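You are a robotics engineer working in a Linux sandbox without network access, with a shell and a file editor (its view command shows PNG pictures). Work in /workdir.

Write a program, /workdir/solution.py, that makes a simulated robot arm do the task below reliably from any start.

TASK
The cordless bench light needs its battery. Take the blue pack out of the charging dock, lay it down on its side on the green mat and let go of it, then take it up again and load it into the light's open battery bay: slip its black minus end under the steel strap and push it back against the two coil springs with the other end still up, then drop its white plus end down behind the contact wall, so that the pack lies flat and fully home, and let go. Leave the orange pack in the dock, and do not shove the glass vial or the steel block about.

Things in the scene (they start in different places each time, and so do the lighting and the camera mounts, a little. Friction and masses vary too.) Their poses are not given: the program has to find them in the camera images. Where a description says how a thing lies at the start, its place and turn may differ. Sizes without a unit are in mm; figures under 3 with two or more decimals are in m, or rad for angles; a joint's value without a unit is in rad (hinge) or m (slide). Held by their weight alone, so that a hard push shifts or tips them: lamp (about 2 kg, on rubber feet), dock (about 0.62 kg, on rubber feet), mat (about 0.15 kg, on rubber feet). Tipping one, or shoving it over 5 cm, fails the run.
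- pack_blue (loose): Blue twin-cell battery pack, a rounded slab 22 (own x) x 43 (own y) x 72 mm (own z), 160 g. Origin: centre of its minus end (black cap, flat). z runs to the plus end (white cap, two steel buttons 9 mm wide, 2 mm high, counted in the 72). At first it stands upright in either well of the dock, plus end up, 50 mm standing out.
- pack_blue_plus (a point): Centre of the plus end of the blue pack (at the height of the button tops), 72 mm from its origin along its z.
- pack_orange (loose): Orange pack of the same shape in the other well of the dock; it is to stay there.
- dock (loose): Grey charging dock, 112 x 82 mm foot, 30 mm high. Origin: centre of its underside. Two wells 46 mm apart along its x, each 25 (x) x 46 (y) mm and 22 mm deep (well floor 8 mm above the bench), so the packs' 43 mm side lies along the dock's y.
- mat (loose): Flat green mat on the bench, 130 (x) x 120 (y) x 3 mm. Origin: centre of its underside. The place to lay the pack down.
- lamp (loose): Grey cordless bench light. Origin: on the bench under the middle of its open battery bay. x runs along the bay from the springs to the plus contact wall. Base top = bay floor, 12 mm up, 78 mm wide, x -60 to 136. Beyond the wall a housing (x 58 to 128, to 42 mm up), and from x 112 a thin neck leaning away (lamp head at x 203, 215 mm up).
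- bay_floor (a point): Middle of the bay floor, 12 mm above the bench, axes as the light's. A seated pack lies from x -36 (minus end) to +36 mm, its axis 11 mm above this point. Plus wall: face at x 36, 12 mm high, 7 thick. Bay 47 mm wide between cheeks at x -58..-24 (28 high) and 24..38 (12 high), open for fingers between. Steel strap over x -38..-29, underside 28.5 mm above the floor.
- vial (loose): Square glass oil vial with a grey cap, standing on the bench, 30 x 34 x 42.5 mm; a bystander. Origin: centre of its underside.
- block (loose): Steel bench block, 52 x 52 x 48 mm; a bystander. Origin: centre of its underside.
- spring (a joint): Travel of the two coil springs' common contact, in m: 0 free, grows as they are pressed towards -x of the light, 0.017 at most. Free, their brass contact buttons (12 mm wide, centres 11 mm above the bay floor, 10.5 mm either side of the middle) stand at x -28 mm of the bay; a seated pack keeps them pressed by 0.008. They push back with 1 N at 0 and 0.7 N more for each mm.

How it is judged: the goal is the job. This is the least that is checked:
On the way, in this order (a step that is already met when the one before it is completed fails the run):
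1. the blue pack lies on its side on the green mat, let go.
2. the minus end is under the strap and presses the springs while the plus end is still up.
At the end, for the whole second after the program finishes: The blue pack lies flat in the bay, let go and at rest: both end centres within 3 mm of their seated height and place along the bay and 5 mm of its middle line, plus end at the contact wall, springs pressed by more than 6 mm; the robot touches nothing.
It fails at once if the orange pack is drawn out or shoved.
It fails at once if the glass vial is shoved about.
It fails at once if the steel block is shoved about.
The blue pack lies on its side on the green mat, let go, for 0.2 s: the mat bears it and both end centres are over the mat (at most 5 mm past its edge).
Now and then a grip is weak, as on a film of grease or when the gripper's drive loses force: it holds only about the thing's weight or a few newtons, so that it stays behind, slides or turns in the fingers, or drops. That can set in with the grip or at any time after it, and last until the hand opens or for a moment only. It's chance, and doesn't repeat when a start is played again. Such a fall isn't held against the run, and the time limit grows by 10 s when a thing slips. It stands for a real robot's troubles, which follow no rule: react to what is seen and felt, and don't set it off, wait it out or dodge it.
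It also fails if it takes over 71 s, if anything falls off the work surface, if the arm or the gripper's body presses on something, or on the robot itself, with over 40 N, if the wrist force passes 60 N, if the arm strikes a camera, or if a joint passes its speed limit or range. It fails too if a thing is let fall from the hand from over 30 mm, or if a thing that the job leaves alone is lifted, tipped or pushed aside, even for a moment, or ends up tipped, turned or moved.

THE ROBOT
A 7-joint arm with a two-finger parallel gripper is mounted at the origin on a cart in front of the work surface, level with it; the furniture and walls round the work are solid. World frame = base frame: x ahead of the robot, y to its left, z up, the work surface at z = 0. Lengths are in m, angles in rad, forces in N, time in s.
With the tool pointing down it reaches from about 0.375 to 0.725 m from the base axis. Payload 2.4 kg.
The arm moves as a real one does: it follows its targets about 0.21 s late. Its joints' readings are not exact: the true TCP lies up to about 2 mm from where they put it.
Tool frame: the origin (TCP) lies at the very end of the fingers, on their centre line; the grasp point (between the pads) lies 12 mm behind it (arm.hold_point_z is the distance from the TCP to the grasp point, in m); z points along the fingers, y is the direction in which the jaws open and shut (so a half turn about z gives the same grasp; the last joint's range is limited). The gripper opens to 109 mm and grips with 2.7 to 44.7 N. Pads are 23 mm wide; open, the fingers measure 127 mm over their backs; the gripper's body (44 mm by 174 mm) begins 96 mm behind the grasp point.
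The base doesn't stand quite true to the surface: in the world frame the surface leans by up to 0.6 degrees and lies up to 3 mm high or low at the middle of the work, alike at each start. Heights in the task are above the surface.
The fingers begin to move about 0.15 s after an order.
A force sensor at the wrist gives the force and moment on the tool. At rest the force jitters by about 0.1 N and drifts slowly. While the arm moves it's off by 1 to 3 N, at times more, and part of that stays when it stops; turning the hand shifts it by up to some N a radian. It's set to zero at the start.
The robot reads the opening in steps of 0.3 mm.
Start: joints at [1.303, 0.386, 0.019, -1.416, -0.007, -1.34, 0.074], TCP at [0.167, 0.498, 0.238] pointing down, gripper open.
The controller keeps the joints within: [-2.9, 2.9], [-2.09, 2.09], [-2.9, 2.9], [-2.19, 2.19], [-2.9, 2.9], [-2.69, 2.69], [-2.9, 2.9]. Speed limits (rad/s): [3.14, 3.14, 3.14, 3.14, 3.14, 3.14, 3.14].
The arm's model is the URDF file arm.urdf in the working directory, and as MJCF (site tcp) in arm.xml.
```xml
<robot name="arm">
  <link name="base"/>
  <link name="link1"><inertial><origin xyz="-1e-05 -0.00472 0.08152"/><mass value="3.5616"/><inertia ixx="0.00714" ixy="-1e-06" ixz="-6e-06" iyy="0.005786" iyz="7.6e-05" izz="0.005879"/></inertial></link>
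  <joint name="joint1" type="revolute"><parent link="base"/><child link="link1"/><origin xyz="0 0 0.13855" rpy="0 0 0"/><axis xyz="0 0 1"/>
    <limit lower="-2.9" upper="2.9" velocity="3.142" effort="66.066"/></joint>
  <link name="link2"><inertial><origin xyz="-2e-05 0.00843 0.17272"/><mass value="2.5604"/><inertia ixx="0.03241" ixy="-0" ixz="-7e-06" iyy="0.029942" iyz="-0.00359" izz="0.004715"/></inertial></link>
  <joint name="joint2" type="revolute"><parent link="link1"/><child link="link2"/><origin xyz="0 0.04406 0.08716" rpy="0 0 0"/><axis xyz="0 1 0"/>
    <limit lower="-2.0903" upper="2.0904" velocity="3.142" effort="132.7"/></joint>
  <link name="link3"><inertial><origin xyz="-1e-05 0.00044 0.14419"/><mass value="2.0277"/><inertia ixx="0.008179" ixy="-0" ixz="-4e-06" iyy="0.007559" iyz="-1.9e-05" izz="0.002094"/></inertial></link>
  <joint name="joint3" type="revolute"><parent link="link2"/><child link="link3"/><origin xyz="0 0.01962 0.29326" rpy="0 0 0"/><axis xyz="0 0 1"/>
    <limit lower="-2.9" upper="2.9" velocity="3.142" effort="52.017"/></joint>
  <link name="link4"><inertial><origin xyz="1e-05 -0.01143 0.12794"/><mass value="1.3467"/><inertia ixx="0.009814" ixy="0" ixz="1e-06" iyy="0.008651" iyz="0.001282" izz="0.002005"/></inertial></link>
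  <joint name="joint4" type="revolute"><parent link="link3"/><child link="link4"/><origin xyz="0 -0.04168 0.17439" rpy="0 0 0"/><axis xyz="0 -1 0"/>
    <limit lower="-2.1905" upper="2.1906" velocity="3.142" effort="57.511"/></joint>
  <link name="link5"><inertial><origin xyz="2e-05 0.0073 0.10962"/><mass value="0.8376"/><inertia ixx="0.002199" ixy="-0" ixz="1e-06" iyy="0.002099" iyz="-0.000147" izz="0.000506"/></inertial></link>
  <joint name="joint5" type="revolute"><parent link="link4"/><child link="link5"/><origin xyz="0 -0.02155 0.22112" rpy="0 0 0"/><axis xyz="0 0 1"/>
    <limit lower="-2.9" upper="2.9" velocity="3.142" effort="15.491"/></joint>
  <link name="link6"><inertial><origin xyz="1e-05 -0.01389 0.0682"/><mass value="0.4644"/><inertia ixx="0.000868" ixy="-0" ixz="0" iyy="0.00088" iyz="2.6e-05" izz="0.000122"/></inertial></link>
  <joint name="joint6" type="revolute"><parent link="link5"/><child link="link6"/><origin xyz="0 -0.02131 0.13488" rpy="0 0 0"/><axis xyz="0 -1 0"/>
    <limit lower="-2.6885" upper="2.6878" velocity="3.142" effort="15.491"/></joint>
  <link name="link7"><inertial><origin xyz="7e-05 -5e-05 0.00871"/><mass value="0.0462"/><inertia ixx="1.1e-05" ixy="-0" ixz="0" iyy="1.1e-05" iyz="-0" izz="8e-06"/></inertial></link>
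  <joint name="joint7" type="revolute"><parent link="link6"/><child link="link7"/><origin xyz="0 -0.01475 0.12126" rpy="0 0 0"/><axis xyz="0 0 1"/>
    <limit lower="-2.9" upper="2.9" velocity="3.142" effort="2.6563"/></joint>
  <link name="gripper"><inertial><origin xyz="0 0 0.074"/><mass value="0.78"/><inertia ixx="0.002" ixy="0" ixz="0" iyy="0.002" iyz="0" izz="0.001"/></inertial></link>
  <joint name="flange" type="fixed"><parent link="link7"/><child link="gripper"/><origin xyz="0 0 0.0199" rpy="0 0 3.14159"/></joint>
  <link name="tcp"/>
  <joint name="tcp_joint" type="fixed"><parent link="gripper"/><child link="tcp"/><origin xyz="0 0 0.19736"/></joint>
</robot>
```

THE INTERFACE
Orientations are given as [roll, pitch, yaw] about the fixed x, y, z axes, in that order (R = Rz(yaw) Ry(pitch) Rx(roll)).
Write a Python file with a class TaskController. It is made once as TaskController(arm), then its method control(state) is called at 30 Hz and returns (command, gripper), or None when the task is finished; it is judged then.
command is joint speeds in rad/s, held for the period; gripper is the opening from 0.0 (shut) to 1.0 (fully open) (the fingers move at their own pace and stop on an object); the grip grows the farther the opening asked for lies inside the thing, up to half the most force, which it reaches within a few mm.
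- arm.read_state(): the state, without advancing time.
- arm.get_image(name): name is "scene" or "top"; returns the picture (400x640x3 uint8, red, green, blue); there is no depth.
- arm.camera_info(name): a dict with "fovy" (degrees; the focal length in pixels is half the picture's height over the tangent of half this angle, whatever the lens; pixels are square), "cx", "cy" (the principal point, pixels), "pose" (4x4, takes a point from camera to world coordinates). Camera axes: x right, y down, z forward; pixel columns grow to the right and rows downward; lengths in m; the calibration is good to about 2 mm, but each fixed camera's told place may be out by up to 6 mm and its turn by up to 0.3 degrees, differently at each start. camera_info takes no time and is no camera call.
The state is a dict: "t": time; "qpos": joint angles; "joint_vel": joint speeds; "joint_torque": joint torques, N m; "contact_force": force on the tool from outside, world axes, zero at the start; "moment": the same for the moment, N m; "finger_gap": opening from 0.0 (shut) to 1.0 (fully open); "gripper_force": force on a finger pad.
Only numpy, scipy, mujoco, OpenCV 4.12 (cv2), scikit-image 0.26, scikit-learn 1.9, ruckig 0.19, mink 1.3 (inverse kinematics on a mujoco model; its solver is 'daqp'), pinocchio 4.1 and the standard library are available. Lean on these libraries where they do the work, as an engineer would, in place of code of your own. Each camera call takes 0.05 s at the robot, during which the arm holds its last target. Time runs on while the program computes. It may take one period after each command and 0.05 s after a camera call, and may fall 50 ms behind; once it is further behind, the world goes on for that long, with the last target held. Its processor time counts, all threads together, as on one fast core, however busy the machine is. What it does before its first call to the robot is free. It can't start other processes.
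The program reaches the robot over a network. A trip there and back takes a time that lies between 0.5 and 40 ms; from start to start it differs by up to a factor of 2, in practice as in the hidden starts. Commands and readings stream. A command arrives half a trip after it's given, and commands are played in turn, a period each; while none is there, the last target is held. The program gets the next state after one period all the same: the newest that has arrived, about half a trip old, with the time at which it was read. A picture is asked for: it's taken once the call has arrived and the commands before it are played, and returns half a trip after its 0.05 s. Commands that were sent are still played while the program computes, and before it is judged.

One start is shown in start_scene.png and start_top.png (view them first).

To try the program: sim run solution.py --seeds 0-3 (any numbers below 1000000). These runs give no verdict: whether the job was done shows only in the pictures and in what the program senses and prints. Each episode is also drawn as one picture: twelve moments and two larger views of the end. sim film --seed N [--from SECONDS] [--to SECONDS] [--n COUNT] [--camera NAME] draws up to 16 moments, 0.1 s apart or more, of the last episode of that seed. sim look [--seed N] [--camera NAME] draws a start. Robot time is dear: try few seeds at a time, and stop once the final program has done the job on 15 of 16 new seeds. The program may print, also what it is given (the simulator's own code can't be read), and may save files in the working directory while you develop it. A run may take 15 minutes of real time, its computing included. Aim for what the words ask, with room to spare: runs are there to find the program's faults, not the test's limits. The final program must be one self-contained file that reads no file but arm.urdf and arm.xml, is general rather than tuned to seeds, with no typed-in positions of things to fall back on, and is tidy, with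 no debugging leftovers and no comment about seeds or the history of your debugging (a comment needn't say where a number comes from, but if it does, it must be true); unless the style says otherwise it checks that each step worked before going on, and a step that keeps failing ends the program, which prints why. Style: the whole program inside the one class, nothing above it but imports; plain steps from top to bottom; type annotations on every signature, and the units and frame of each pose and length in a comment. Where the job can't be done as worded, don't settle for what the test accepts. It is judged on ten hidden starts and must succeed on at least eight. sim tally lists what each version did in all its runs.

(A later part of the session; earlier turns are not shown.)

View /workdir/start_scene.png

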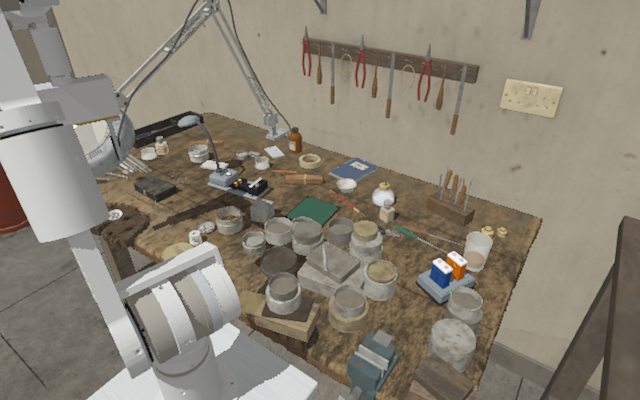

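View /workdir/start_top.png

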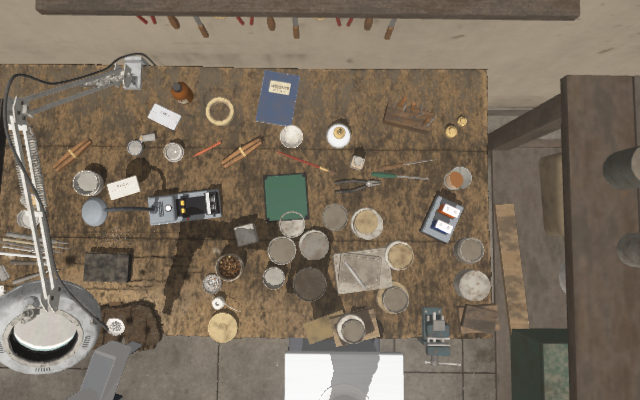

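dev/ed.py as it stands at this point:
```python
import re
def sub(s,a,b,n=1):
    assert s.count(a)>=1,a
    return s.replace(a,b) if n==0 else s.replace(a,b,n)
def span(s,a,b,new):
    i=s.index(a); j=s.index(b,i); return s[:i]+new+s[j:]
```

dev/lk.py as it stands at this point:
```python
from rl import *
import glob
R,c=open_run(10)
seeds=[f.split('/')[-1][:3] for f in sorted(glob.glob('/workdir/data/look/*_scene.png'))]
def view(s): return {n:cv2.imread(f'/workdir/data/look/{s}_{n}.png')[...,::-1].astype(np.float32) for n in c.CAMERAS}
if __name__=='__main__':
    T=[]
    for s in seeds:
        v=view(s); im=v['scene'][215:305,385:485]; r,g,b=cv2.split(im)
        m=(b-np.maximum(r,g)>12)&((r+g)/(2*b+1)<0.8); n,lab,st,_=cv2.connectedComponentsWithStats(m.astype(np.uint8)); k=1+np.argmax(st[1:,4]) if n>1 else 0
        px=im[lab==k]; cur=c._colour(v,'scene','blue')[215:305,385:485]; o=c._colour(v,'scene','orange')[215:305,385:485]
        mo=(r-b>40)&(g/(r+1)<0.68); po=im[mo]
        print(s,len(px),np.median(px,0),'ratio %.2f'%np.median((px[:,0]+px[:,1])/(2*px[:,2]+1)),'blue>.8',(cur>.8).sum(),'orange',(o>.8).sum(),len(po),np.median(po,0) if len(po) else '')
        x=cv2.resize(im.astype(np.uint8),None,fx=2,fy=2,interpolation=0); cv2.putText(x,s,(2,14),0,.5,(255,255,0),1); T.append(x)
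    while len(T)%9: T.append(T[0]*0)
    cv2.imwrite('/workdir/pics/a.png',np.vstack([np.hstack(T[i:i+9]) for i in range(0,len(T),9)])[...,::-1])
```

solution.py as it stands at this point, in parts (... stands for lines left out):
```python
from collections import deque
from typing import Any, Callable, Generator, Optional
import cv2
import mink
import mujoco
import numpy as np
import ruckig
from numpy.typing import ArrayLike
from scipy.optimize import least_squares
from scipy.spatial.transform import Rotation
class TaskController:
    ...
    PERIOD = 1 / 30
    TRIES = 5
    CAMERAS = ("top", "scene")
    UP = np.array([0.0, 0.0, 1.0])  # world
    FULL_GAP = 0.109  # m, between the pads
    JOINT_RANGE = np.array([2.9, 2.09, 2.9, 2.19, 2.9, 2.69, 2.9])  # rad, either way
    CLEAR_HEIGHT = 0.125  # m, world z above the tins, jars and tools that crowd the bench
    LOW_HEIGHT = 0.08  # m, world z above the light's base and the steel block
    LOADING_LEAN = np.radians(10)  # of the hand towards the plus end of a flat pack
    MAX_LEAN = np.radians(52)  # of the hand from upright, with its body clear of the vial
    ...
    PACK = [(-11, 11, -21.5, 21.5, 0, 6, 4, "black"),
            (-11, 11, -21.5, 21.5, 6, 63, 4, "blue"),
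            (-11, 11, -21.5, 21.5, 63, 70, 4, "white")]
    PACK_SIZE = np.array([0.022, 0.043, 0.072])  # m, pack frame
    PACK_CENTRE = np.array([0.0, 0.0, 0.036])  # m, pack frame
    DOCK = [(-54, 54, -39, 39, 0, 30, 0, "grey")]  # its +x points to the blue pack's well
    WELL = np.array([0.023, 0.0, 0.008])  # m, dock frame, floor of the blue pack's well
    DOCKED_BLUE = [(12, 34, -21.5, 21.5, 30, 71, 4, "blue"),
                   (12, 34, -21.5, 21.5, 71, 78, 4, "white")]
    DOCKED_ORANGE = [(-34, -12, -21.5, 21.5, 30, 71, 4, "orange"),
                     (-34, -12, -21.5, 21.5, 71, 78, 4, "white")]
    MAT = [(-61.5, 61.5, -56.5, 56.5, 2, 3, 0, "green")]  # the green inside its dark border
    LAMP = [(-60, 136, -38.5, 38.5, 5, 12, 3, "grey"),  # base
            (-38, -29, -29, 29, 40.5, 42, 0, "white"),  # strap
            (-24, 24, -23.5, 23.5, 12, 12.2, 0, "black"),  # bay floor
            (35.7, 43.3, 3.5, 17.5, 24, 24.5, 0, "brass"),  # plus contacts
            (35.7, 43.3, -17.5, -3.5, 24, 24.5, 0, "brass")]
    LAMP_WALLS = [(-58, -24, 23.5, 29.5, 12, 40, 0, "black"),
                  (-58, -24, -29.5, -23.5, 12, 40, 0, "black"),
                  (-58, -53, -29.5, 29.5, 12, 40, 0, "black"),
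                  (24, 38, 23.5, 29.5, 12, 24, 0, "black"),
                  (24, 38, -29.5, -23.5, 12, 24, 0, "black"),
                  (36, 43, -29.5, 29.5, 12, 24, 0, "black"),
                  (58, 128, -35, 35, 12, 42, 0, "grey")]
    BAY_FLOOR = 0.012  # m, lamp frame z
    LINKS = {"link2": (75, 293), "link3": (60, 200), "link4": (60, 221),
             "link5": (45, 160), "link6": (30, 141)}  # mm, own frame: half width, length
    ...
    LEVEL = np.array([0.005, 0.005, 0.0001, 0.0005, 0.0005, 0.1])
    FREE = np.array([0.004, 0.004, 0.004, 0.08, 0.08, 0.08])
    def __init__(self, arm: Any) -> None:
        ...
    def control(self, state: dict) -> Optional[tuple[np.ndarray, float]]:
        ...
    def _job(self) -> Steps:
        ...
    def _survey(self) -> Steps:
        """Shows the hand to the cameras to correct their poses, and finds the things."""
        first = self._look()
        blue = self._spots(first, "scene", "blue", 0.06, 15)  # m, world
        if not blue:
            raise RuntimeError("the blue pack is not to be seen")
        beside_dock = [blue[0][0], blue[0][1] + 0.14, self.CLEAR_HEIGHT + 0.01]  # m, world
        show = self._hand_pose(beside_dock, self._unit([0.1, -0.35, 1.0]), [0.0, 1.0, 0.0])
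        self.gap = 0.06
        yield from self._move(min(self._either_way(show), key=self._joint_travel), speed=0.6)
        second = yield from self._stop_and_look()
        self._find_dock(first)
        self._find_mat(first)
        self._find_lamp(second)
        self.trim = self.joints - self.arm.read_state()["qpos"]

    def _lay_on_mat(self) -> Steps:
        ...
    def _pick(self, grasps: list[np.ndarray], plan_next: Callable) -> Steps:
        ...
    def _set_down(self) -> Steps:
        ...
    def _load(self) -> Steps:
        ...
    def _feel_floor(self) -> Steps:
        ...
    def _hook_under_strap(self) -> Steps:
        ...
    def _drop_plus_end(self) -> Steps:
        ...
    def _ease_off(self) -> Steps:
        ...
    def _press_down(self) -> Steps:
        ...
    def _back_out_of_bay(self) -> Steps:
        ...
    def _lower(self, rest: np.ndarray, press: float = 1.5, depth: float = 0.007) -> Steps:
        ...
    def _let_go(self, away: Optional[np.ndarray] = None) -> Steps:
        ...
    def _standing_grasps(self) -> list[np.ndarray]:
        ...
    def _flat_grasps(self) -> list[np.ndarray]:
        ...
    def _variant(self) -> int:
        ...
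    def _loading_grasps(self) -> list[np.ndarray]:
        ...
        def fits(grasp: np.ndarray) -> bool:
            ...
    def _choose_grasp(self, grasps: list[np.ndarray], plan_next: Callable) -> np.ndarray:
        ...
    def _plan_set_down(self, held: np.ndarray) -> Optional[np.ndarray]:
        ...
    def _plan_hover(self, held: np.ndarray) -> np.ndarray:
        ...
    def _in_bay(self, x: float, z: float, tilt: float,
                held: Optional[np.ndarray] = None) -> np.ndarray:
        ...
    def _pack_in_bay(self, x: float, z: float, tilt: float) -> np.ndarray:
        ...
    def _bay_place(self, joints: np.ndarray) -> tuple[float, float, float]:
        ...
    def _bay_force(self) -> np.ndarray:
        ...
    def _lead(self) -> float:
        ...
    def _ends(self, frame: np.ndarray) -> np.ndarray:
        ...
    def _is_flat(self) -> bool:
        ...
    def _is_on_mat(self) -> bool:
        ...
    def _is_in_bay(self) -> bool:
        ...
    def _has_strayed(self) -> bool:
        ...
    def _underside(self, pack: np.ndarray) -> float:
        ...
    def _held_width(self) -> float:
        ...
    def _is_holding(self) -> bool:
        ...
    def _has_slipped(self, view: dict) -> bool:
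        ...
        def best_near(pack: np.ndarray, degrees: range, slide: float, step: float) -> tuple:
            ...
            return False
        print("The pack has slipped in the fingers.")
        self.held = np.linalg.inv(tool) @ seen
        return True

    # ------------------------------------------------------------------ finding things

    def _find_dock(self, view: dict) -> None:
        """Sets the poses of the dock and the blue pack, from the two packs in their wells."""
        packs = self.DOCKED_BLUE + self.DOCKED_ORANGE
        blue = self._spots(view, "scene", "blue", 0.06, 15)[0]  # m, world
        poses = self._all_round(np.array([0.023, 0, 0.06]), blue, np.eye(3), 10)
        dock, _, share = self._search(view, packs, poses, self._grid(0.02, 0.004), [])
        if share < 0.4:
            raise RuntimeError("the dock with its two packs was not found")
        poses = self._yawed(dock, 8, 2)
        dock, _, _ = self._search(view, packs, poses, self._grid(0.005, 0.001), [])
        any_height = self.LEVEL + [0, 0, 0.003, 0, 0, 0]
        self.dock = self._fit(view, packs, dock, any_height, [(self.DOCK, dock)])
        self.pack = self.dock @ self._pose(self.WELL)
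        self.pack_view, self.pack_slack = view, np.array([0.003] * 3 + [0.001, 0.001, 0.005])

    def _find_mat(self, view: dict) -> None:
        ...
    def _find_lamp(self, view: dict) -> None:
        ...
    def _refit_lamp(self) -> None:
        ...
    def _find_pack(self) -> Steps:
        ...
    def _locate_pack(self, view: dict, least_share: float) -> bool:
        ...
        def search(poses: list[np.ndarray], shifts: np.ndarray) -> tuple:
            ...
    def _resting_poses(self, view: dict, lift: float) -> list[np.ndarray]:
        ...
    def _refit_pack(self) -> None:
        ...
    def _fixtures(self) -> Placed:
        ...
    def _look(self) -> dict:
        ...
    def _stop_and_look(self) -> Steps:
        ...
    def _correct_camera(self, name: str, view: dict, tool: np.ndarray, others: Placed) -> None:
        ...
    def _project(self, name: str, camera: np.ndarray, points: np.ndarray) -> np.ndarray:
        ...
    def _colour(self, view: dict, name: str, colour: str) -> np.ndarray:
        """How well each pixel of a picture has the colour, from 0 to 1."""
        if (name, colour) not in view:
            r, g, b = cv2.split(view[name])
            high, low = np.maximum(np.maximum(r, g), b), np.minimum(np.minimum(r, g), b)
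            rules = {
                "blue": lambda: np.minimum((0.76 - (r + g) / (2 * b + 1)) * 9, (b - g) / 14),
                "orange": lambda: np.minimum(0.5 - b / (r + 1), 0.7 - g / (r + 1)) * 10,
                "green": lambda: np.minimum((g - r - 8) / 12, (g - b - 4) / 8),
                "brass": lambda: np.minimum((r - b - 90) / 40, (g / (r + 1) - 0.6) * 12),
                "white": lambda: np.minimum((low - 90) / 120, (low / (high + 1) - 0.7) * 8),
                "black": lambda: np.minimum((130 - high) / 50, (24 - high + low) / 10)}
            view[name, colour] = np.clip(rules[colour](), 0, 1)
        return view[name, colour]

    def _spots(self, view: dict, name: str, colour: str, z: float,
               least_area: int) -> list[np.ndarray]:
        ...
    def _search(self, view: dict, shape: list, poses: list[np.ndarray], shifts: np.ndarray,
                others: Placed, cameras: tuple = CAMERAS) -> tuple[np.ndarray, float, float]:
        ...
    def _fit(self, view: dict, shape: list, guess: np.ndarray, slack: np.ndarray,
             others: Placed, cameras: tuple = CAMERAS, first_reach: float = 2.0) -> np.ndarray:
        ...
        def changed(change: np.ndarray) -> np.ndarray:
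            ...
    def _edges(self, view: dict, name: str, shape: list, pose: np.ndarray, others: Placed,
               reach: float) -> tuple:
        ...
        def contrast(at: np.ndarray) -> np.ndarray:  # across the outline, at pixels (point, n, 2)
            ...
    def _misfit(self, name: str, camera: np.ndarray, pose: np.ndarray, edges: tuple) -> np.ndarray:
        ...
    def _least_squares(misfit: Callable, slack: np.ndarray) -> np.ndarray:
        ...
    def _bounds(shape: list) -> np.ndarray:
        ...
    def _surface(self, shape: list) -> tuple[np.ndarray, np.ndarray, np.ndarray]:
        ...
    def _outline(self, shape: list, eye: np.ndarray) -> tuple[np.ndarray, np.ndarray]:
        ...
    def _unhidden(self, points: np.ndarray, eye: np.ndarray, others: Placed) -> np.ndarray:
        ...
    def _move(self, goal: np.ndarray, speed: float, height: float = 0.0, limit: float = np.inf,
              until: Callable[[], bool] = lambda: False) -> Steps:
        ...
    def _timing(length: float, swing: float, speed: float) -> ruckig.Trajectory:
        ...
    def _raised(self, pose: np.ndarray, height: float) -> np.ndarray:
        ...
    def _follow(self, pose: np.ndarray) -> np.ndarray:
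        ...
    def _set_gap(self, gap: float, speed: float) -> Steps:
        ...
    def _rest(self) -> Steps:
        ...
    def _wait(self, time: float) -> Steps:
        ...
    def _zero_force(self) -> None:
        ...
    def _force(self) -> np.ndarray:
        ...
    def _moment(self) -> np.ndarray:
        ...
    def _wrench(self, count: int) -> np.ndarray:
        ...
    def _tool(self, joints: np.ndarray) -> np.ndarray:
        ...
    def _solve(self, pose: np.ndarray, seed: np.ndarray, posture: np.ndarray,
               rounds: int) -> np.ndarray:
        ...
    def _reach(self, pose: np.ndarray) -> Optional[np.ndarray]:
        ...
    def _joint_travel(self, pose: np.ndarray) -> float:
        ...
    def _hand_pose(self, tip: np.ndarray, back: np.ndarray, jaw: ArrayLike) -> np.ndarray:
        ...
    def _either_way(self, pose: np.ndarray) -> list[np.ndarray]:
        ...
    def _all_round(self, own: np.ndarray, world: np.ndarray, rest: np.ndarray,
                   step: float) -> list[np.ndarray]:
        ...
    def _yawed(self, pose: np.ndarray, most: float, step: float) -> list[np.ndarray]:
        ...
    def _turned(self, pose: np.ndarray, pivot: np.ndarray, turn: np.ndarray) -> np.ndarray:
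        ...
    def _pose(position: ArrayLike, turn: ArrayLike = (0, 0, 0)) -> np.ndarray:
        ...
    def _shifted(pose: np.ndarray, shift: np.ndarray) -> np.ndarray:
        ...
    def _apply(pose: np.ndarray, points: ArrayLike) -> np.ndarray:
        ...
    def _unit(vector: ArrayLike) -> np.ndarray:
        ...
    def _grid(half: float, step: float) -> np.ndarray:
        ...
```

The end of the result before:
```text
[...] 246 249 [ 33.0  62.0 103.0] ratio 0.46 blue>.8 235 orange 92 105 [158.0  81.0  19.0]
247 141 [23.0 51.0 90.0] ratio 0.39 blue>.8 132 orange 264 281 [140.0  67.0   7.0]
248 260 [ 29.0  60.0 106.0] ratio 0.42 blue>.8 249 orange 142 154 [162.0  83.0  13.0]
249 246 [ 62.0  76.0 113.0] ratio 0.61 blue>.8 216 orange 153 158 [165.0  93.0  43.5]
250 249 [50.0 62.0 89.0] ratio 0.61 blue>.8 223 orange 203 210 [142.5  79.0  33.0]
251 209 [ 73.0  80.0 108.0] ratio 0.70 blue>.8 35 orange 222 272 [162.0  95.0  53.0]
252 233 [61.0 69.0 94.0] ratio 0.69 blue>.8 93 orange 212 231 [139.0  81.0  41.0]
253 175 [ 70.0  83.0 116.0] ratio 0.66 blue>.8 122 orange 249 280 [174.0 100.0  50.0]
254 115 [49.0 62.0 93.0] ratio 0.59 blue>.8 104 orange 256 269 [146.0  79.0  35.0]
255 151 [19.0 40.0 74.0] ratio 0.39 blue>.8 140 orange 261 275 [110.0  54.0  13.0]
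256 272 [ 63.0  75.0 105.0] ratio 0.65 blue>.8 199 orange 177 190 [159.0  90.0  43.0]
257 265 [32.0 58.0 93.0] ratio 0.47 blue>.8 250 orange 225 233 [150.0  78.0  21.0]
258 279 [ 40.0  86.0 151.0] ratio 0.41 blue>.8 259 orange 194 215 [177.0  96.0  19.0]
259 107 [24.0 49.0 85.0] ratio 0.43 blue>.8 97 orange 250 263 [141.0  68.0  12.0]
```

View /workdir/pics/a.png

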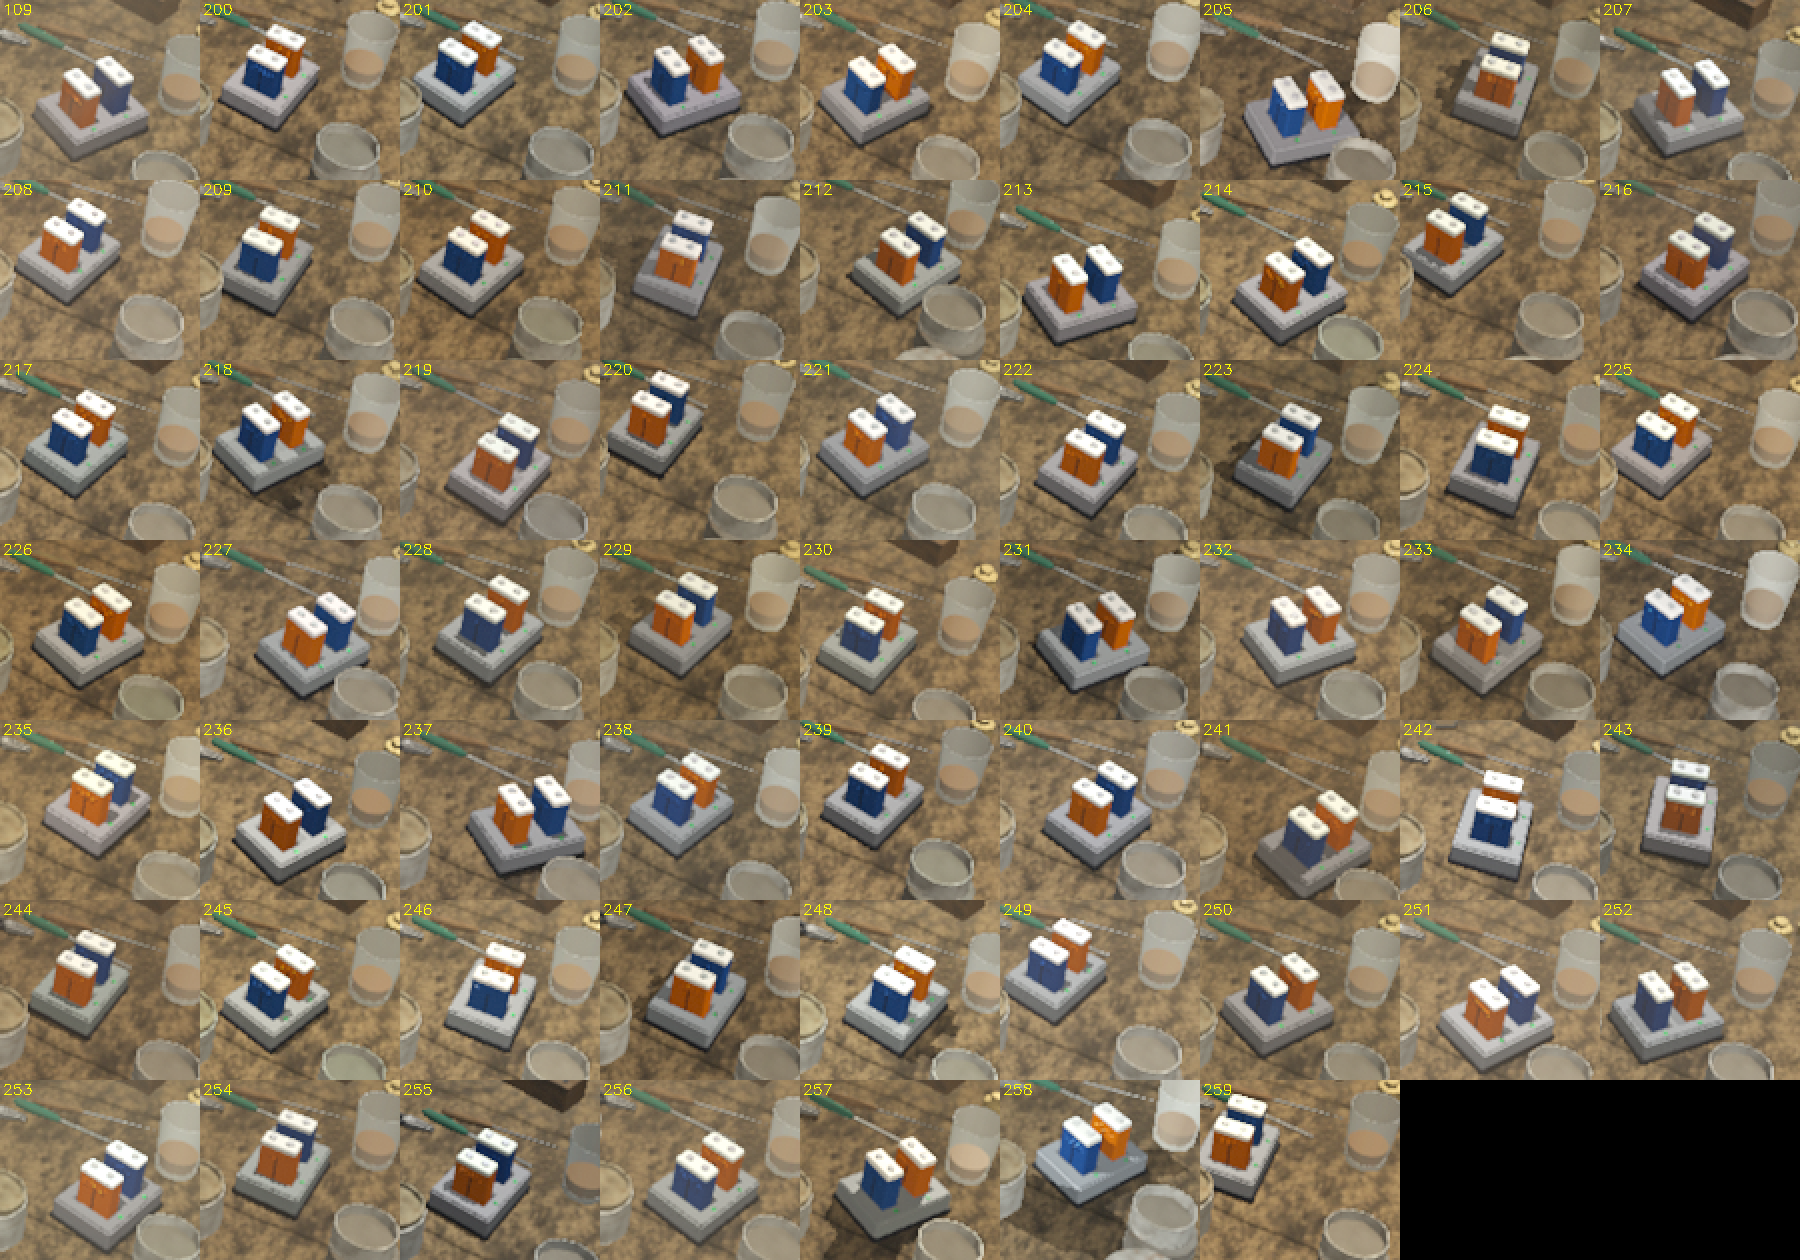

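```bash
cd /workdir && cat > dev/lk2.py <<'E'
from lk import *
T=[]
for s in ['109','207','216','251','234','258','206','204']:
    v=view(s); row=[]
    for n in c.CAMERAS[::-1]:
        row.append(cv2.resize(v[n].astype(np.uint8),(480,300),interpolation=cv2.INTER_AREA))
    cv2.putText(row[0],s,(2,20),0,.7,(255,255,0),2); T.append(np.hstack(row))
cv2.imwrite('/workdir/pics/a.png',np.vstack([np.hstack(T[i:i+2]) for i in range(0,len(T),2)])[...,::-1])
E
python dev/lk2.py
```

View /workdir/pics/a.png

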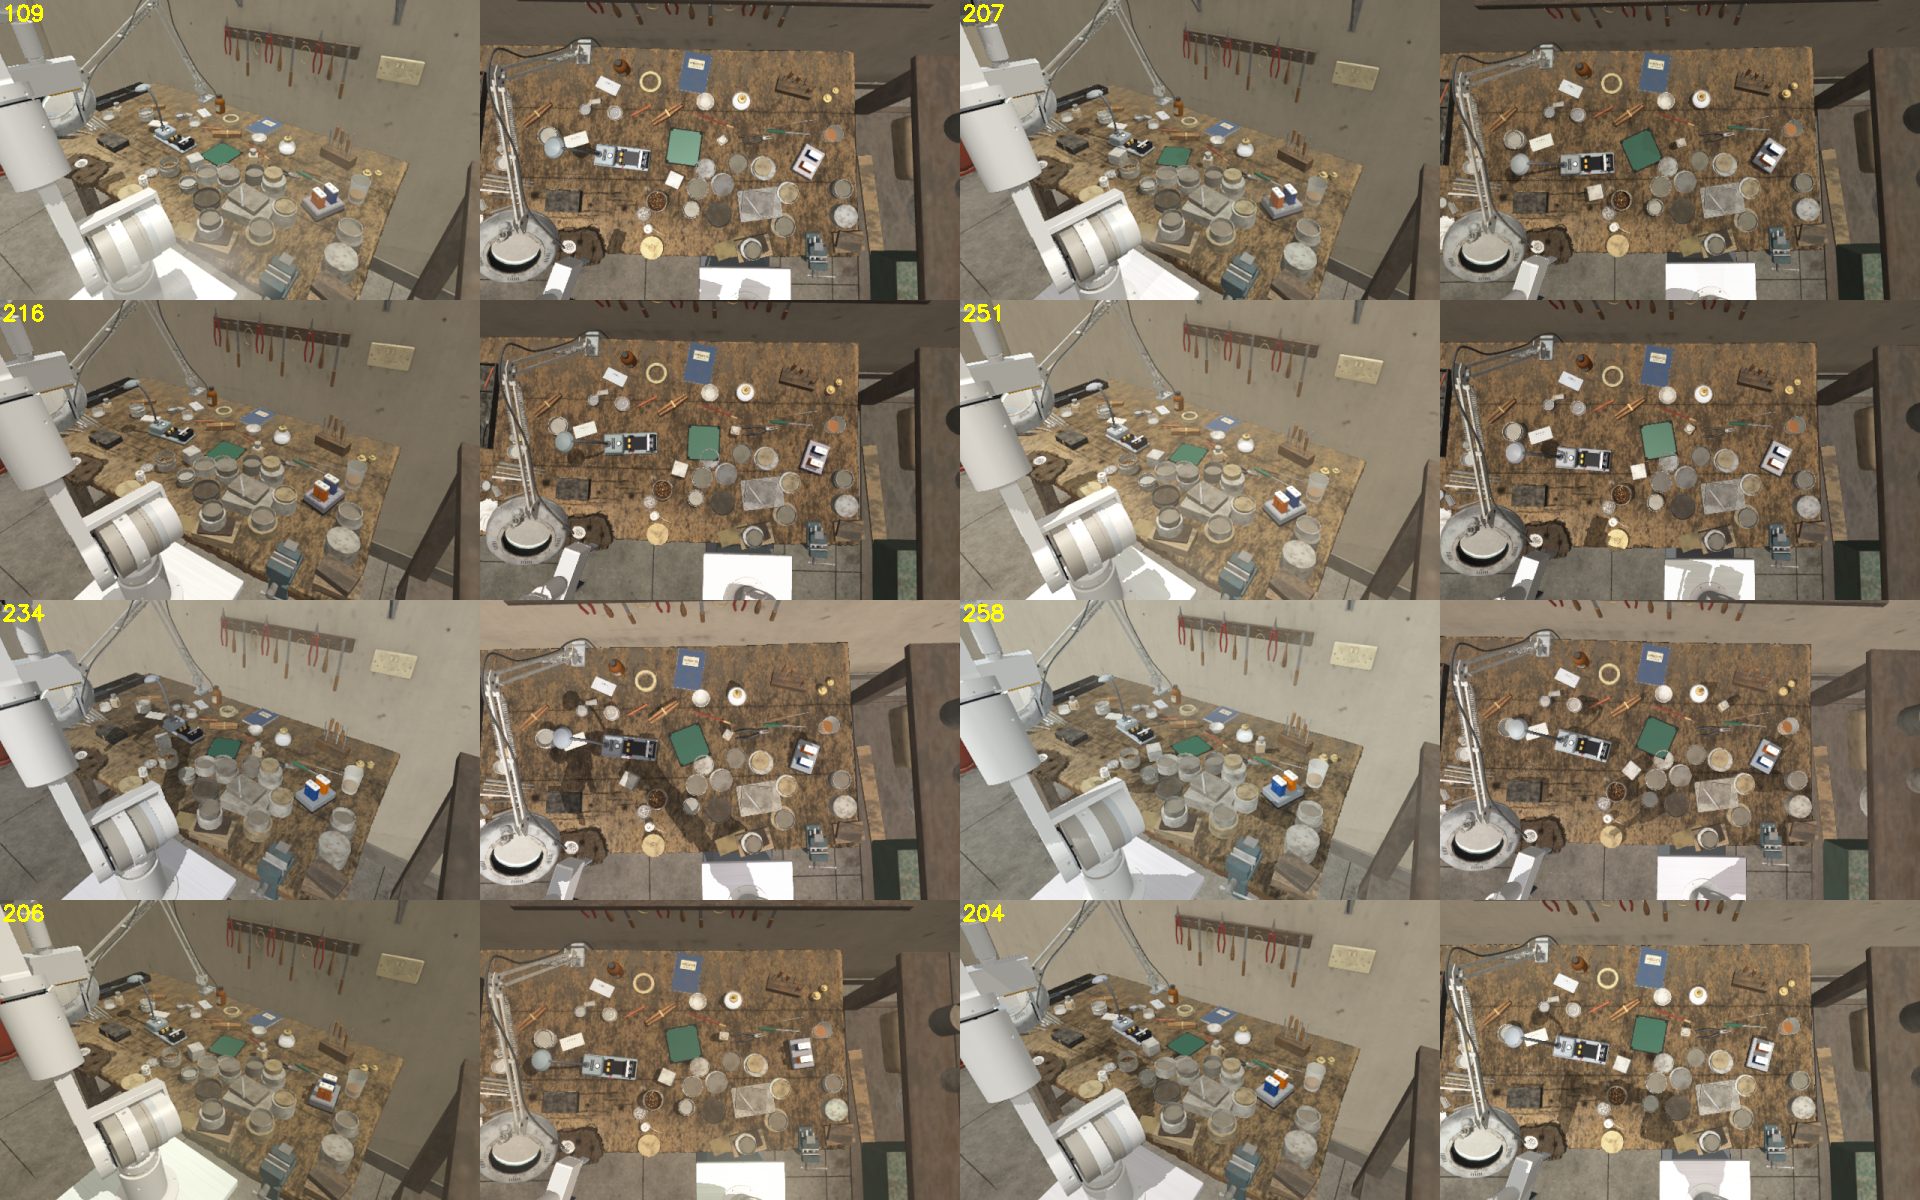

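```bash
cd /workdir && cat > dev/pnp.py <<'E'
from lk import *
for sd in (3,5,9,10):
    r=pickle.load(open(f'/workdir/data/r{sd}.pkl','rb')); print(sd,[(r['info'][n]['fovy'],r['info'][n]['cx'],r['info'][n]['cy'],(np.array(r['info'][n]['pose'])[:3,3]*1e3)) for n in c.CAMERAS])
ref=R['views'][0]; cam=[v for v in R['views'] if 'camera' in v][-1]['camera']
sift=cv2.SIFT_create(contrastThreshold=0.01); out={}
def feats(im):
    g=cv2.resize(cv2.cvtColor(im.astype(np.uint8),cv2.COLOR_RGB2GRAY),None,fx=2,fy=2,interpolation=cv2.INTER_CUBIC); k,d=sift.detectAndCompute(g,None); return (np.array([p.pt for p in k])+.5)/2-.5,d
F={n:feats(ref[n]) for n in c.CAMERAS}
for s in seeds:
    v=view(s); out[s]={}; msg=[]
    for n in c.CAMERAS:
        i=c.info[n]; f=200/np.tan(np.radians(i['fovy'])/2); K=np.array([[f,0,i['cx']],[0,f,i['cy']],[0,0,1]])
        p,d=feats(v[n]); m=[a for a,b in cv2.BFMatcher().knnMatch(F[n][1],d,k=2) if a.distance<.8*b.distance]
        a=F[n][0][[x.queryIdx for x in m]]; b=p[[x.trainIdx for x in m]]
        ray=np.c_[a-K[:2,2],np.full(len(a),f)]@cam[n][:3,:3].T; W=cam[n][:3,3]+ray*((.005-cam[n][2,3])/ray[:,2:])
        ok=(ray[:,2]<0)&(W[:,0]>.25)&(W[:,0]<.9)&(W[:,1]>-.35)&(W[:,1]<.8)
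        T=np.linalg.inv(cam[n]); _,rv,tv,inl=cv2.solvePnPRansac(W[ok],b[ok],K,None,cv2.Rodrigues(T[:3,:3])[0],T[:3,3].copy().reshape(3,1),True,2000,0.7)
        out[s][n]=np.linalg.inv(c._pose(tv.ravel(),rv.ravel())); msg+=[len(inl),out[s][n][:3,3]*1e3]
    if int(s)%10==9: print(s,*msg)
pickle.dump(out,open('/workdir/data/look/cams.pkl','wb'))
E
python dev/pnp.py
```

```text
3 [(42.68068793396235, 313.35020878411547, 187.29088127277544, array([ 479.5,  107.1, 1409.7])), (53.74147424894329, 325.0901373605318, 190.05075236093668, array([-166.1, -387.9,  708.3]))]
5 [(42.68068793396235, 313.35020878411547, 187.29088127277544, array([ 454.6,  113.5, 1412.6])), (53.74147424894329, 325.0901373605318, 190.05075236093668, array([-164.2, -371.7,  696.7]))]
9 [(42.68068793396235, 313.35020878411547, 187.29088127277544, array([ 452.2,  108.7, 1409.9])), (53.74147424894329, 325.0901373605318, 190.05075236093668, array([-174.5, -367.1,  696.1]))]
10 [(42.68068793396235, 313.35020878411547, 187.29088127277544, array([ 467.2,  109.8, 1416.3])), (53.74147424894329, 325.0901373605318, 190.05075236093668, array([-184.2, -378.2,  694.4]))]
109 1298 [ 473.5  115.1 1385.2] 654 [-163.5 -394.8  699.3]
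209 1423 [ 468.1  104.8 1384.2] 796 [-180.0 -365.7  718.1]
219 1652 [ 489.7  120.7 1415.6] 606 [-175.4 -375.7  724.4]
229 1215 [ 468.7  117.6 1396.6] 975 [-191.5 -400.1  712.6]
239 1472 [ 441.4   96.2 1407.6] 593 [-177.5 -401.5  724.7]
249 1552 [ 442.1   94.4 1415.2] 731 [-166.1 -388.0  710.3]
259 1817 [ 490.9   87.8 1411.7] 510 [-156.5 -375.8  700.7]
```

```bash
cd /workdir && cat > dev/e12.py <<'E'
from ed import *
s=open('/workdir/solution.py').read()
s=sub(s,'''np.minimum((0.76 - (r + g) / (2 * b + 1)) * 9, (b - g) / 14)''','''np.minimum((0.86 - g / (b + 1)) * 14, (b - np.maximum(r, g)) / 14)''')
s=sub(s,'''np.minimum(0.5 - b / (r + 1), 0.7 - g / (r + 1)) * 10''','''np.minimum(0.58 - b / (r + 1), 0.72 - g / (r + 1)) * 14''')
s=span(s,'''        blue = self._spots(first, "scene"''','''        show = self._hand_pose''','''        x, y, _ = self._spot_docked_pack(first)  # m, world
        beside_dock = [x, y + 0.14, self.CLEAR_HEIGHT + 0.01]  # m, world
''')
s=sub(s,'''    def _find_dock(self''','''    def _spot_docked_pack(self, view: dict) -> np.ndarray:
        """Roughly the world point of the blue pack: the largest blue patch beside an orange one."""
        orange = self._spots(view, "scene", "orange", 0.06, 10)  # m, world
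        for blue in self._spots(view, "scene", "blue", 0.06, 10):
            if any(np.linalg.norm(blue - spot) < 0.08 for spot in orange):
                return blue
        raise RuntimeError("the two packs are not to be seen in the dock")

    def _find_dock(self''')
s=sub(s,'''self._spots(view, "scene", "blue", 0.06, 15)[0]  # m, world''','''self._spot_docked_pack(view)  # m, world''')
open('/workdir/solution.py','w').write(s)
E
cp solution.py dev/v14.py; cd dev && python e12.py && cd .. && cat > dev/lk3.py <<'E'
from lk import *
cams=pickle.load(open('/workdir/data/look/cams.pkl','rb')); base=R['views'][0]; T=[]
shares=[]; orig=c._search
def spy(*a,**k):
    r=orig(*a,**k); shares.append(r[2]); return r
c._search=spy
for s in seeds:
    v=view(s)|{k:base[k] for k in ('tool','links','hand')}; c.camera=cams[s]; shares.clear()
    try:
        c._find_dock(v); c._find_mat(v); c._find_lamp(v); sh=np.array(shares)*100; shares.clear(); P=c.pack.copy()
        ok=c._locate_pack(v,.72)
        nb=[len(c._spots(v,n,'blue',z,15)) for n,z in (('scene',.06),('scene',.014),('top',.014))]; big=len(c._spots(v,'top','blue',0,100))
        yaw=lambda P:round(np.degrees(np.arctan2(P[1,0],P[0,0])))
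        print(s,sh.astype(int),'well',ok,round(shares[0],2),'blue spots',nb,big,'dock',c.dock[:3,3]*1e3,yaw(c.dock),'mat',c.mat[:2,3]*1e3,'lamp',c.lamp[:2,3]*1e3,yaw(c.lamp))
        c.held=np.eye(4); g=c._choose_grasp(c._standing_grasps(),c._plan_set_down)
    except RuntimeError as e: print(s,'FAIL',e)
E
python dev/lk3.py
```

```text
109 [68 79 98 65 72] well True 0.79 blue spots [1, 1, 1] 0 dock [ 524.8 -219.4    2.0] -29 mat [569.7 223.1] lamp [525.0 405.2] 84
200 [84 89 95 96 99] well True 0.94 blue spots [1, 1, 1] 0 dock [ 532.1 -208.1    2.1] 173 mat [551.5 180.7] lamp [547.0 362.3] 79
201 [87 88 95 89 98] well True 0.91 blue spots [1, 1, 1] 0 dock [ 530.4 -186.4    3.9] 166 mat [567.8 165.2] lamp [544.2 348.2] 93
202 [86 89 97 94 99] well True 0.91 blue spots [1, 1, 1] 0 dock [ 507.7 -222.7    1.3] 145 mat [570.4 194.8] lamp [563.6 375.0] 107
203 [87 93 95 94 99] well True 0.93 blue spots [1, 1, 1] 0 dock [ 518.2 -215.6    1.6] 155 mat [574.6 191.8] lamp [549.6 365.5] 81
204 [86 92 98 92 99] well True 0.93 blue spots [1, 1, 1] 0 dock [ 525.0 -200.0    1.4] 164 mat [597.6 198.8] lamp [536.7 407.6] 81
205 [92 94 95 96 99] well True 0.94 blue spots [1, 1, 1] 0 dock [ 497.3 -245.1    1.8] 138 mat [569.7 207.8] lamp [562.1 365.8] 79
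206 [86 87 96 93 99] well True 0.85 blue spots [1, 1, 1] 0 dock [ 540.9 -227.9    2.8] 8 mat [580.5 203.2] lamp [492.9 432.4] 84
207 [80 83 97 97 99] well True 0.81 blue spots [1, 1, 1] 0 dock [ 530.3 -219.8    2.8] -35 mat [555.8 241.2] lamp [510.0 401.6] 93
208 [87 90 94 72 77] well True 0.92 blue spots [1, 1, 1] 0 dock [ 524.6 -207.7    2.1] -14 mat [561.9 170.6] lamp [508.6 423.1] 91
209 [86 90 97 90 99] well True 0.93 blue spots [1, 1, 1] 0 dock [ 510.8 -197.9    1.9] 176 mat [570.1 236.1] lamp [529.6 406.6] 73
210 [88 88 97 88 98] well True 0.91 blue spots [1, 1, 1] 0 dock [ 511.4 -215.1    1.6] 168 mat [589.6 192.3] lamp [521.5 401.6] 94
211 [89 90 96 90 99] well True 0.9 blue spots [1, 1, 1] 0 dock [ 529.5 -215.4    2.2] 5 mat [565.9 199.9] lamp [501.9 438.8] 95
212 [82 85 94 95 97] well True 0.82 blue spots [1, 1, 1] 0 dock [ 511.9 -255.2    3.0] -23 mat [565.3 178.9] lamp [530.8 391.6] 100
213 [87 90 94 89 98] well True 0.91 blue spots [1, 1, 1] 0 dock [ 513.0 -214.6    2.1] -35 mat [561.3 166.3] lamp [488.9 459.0] 86
214 [85 87 96 83 94] well True 0.85 blue spots [1, 1, 1] 0 dock [ 509.8 -243.9    3.8] -25 mat [571.2 195.4] lamp [535.2 438.5] 103
215 [83 88 97 89 99] well True 0.87 blue spots [1, 1, 1] 0 dock [ 532.5 -186.8    0.7] -16 mat [574.6 227.5] lamp [562.2 386.1] 102
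216 [83 86 95 88 99] well True 0.87 blue spots [1, 1, 1] 0 dock [ 507.0 -235.2    2.4] -18 mat [549.6 169.0] lamp [543.5 399.8] 93
217 [84 85 97 85 95] well True 0.86 blue spots [1, 1, 0] 0 dock [ 541.2 -198.2    1.8] 168 mat [586.2 206.4] lamp [537.4 393.3] 74
218 [88 90 98 91 98] well True 0.91 blue spots [1, 1, 1] 0 dock [ 521.7 -209.5    1.3] 154 mat [582.2 199.3] lamp [552.9 354.0] 95
219 [85 87 96 92 98] well True 0.87 blue spots [1, 1, 1] 0 dock [ 513.0 -245.7    2.4] -10 mat [590.8 195.4] lamp [538.3 358.3] 107
220 [82 85 97 79 88] well True 0.84 blue spots [1, 1, 0] 0 dock [ 534.3 -192.5    2.8] -6 mat [590.9 171.2] lamp [565.0 354.0] 104
221 [85 89 96 90 99] well True 0.9 blue spots [1, 1, 1] 0 dock [ 516.8 -222.2    2.3] -22 mat [574.4 214.3] lamp [504.7 416.3] 74
222 [88 89 95 84 97] well True 0.89 blue spots [1, 1, 1] 0 dock [ 529.1 -223.7    1.6] -9 mat [566.9 230.4] lamp [523.0 461.4] 103
223 [83 88 95 91 99] well True 0.85 blue spots [1, 1, 1] 0 dock [ 533.2 -225.6    1.7] -6 mat [564.9 199.5] lamp [547.8 392.8] 84
224 [86 89 97 83 90] well True 0.92 blue spots [1, 1, 1] 0 dock [ 524.1 -220.9    1.7] -177 mat [580.0 214.6] lamp [537.2 368.5] 76
225 [88 91 95 93 98] well True 0.92 blue spots [1, 1, 1] 0 dock [ 531.5 -186.8    2.0] 169 mat [566.3 205.4] lamp [541.0 380.0] 81
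226 [87 87 95 92 98] well True 0.86 blue spots [1, 1, 0] 0 dock [ 528.7 -230.3    2.6] 158 mat [588.5 180.1] lamp [553.5 360.2] 101
227 [88 91 95 89 99] well True 0.89 blue spots [1, 1, 1] 0 dock [ 513.4 -249.9    1.8] -24 mat [560.9 199.7] lamp [504.8 415.6] 86
228 [85 88 96 89 99] well True 0.89 blue spots [1, 1, 1] 0 dock [ 525.2 -239.5    1.5] 164 mat [554.2 208.1] lamp [533.8 374.2] 82
229 [85 88 96 91 99] well True 0.88 blue spots [1, 1, 1] 0 dock [ 530.8 -216.0    1.1] -14 mat [569.0 199.1] lamp [561.5 357.0] 83
230 [85 87 96 94 99] well True 0.92 blue spots [1, 1, 1] 0 dock [ 535.2 -207.4    2.5] 171 mat [564.1 185.0] lamp [530.7 391.5] 107
231 [84 87 97 97 99] well True 0.88 blue spots [1, 1, 1] 0 dock [ 507.3 -238.8    2.0] 146 mat [595.3 172.6] lamp [545.9 377.2] 87
232 [85 89 97 74 85] well True 0.9 blue spots [1, 1, 1] 0 dock [ 523.9 -241.4    2.2] 144 mat [587.1 187.3] lamp [488.8 372.2] 82
233 [87 88 96 93 99] well True 0.88 blue spots [1, 1, 1] 0 dock [ 498.5 -230.5    2.1] -18 mat [558.7 186.4] lamp [495.8 416.3] 88
234 FAIL the light was not found
235 [85 87 96 92 96] well True 0.88 blue spots [1, 1, 1] 0 dock [ 540.3 -218.1    2.6] -13 mat [579.9 198.6] lamp [533.9 354.6] 76
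236 [86 88 96 92 99] well True 0.9 blue spots [1, 1, 1] 0 dock [ 517.3 -232.6    2.3] -25 mat [558.5 202.1] lamp [526.7 428.2] 98
237 [85 91 96 93 98] well True 0.91 blue spots [1, 1, 1] 0 dock [ 528.3 -254.2    1.2] -41 mat [571.6 198.1] lamp [496.8 421.2] 100
238 [89 92 96 96 96] well True 0.93 blue spots [1, 1, 1] 0 dock [ 538.6 -202.4    1.9] 166 mat [566.2 205.2] lamp [500.1 490.7] 93
239 [87 89 96 88 97] well True 0.92 blue spots [1, 1, 1] 0 dock [ 532.7 -217.8    3.4] 169 mat [585.6 179.3] lamp [495.4 444.7] 87
240 [86 89 97 97 99] well True 0.9 blue spots [1, 1, 1] 0 dock [ 521.0 -244.8    2.5] -19 mat [591.4 180.9] lamp [556.9 388.1] 87
241 [84 87 96 97 99] well True 0.89 blue spots [1, 1, 1] 0 dock [ 509.0 -251.0    1.7] 157 mat [583.3 188.7] lamp [498.3 413.5] 87
242 [92 93 96 57 59] well True 0.98 blue spots [1, 1, 1] 0 dock [ 522.9 -221.7    2.7] -169 mat [582.1 165.0] lamp [501.2 378.6] 77
243 [82 89 95 77 86] well True 0.89 blue spots [1, 1, 1] 0 dock [ 527.2 -221.1    2.7] 15 mat [571.4 153.5] lamp [529.5 359.1] 105
244 [86 86 96 86 98] well True 0.87 blue spots [1, 1, 1] 0 dock [ 537.8 -194.7    2.1] -4 mat [582.6 192.1] lamp [489.3 457.9] 95
245 [84 89 93 83 88] well True 0.88 blue spots [1, 1, 1] 0 dock [ 524.5 -210.3    2.1] 164 mat [559.7 172.2] lamp [538.6 376.4] 77
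246 [88 89 95 87 94] well True 0.93 blue spots [1, 1, 1] 0 dock [ 535.9 -224.7    1.8] -178 mat [572.0 199.5] lamp [493.2 468.4] 97
247 [86 90 93 95 99] well True 0.9 blue spots [1, 1, 1] 0 dock [ 522.5 -219.0    1.4] -3 mat [548.4 179.2] lamp [551.2 395.9] 92
248 [86 89 96 94 98] well True 0.92 blue spots [1, 1, 1] 0 dock [ 534.4 -218.6    2.9] 173 mat [570.4 179.3] lamp [556.3 348.9] 99
249 [87 88 97 58 64] well True 0.9 blue spots [1, 1, 1] 0 dock [ 538.0 -190.0    3.6] 166 mat [577.2 223.2] lamp [516.0 391.9] 74
250 [86 88 95 94 99] well True 0.9 blue spots [1, 1, 1] 0 dock [ 517.1 -217.8    2.8] 152 mat [577.2 185.5] lamp [490.1 408.8] 80
251 [85 90 95 92 99] well True 0.92 blue spots [1, 1, 1] 0 dock [ 508.1 -238.8    2.2] -26 mat [571.1 181.3] lamp [500.5 414.6] 85
252 [85 88 96 95 97] well True 0.89 blue spots [1, 1, 1] 0 dock [ 508.3 -224.5    1.6] 144 mat [552.1 187.2] lamp [537.7 369.3] 93
253 [85 90 95 95 99] well True 0.92 blue spots [1, 1, 1] 0 dock [ 506.5 -245.5    1.5] -17 mat [558.1 195.9] lamp [535.9 388.3] 97
254 [84 88 97 91 98] well True 0.85 blue spots [1, 1, 1] 0 dock [ 528.4 -211.5    1.9] -3 mat [588.2 175.5] lamp [535.3 372.9] 79
255 [83 86 96 91 99] well True 0.88 blue spots [2, 1, 1] 0 dock [ 534.6 -197.2    2.1] -5 mat [559.1 191.2] lamp [554.2 348.1] 92
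256 [85 89 96 66 71] well True 0.9 blue spots [1, 1, 1] 0 dock [ 506.1 -230.6    1.9] 163 mat [582.2 191.8] lamp [516.2 366.7] 89
257 [87 90 98 90 99] well True 0.91 blue spots [1, 1, 1] 0 dock [ 517.7 -240.2    0.8] 150 mat [596.8 166.0] lamp [520.0 406.6] 105
258 [88 92 95 95 99] well True 0.96 blue spots [1, 1, 1] 0 dock [ 513.0 -224.6    2.7] 153 mat [574.3 171.0] lamp [531.2 401.4] 77
259 [86 89 95 86 97] well True 0.89 blue spots [1, 1, 1] 0 dock [ 532.5 -161.6    2.4] 3 mat [567.3 162.0] lamp [506.1 450.0] 96
```

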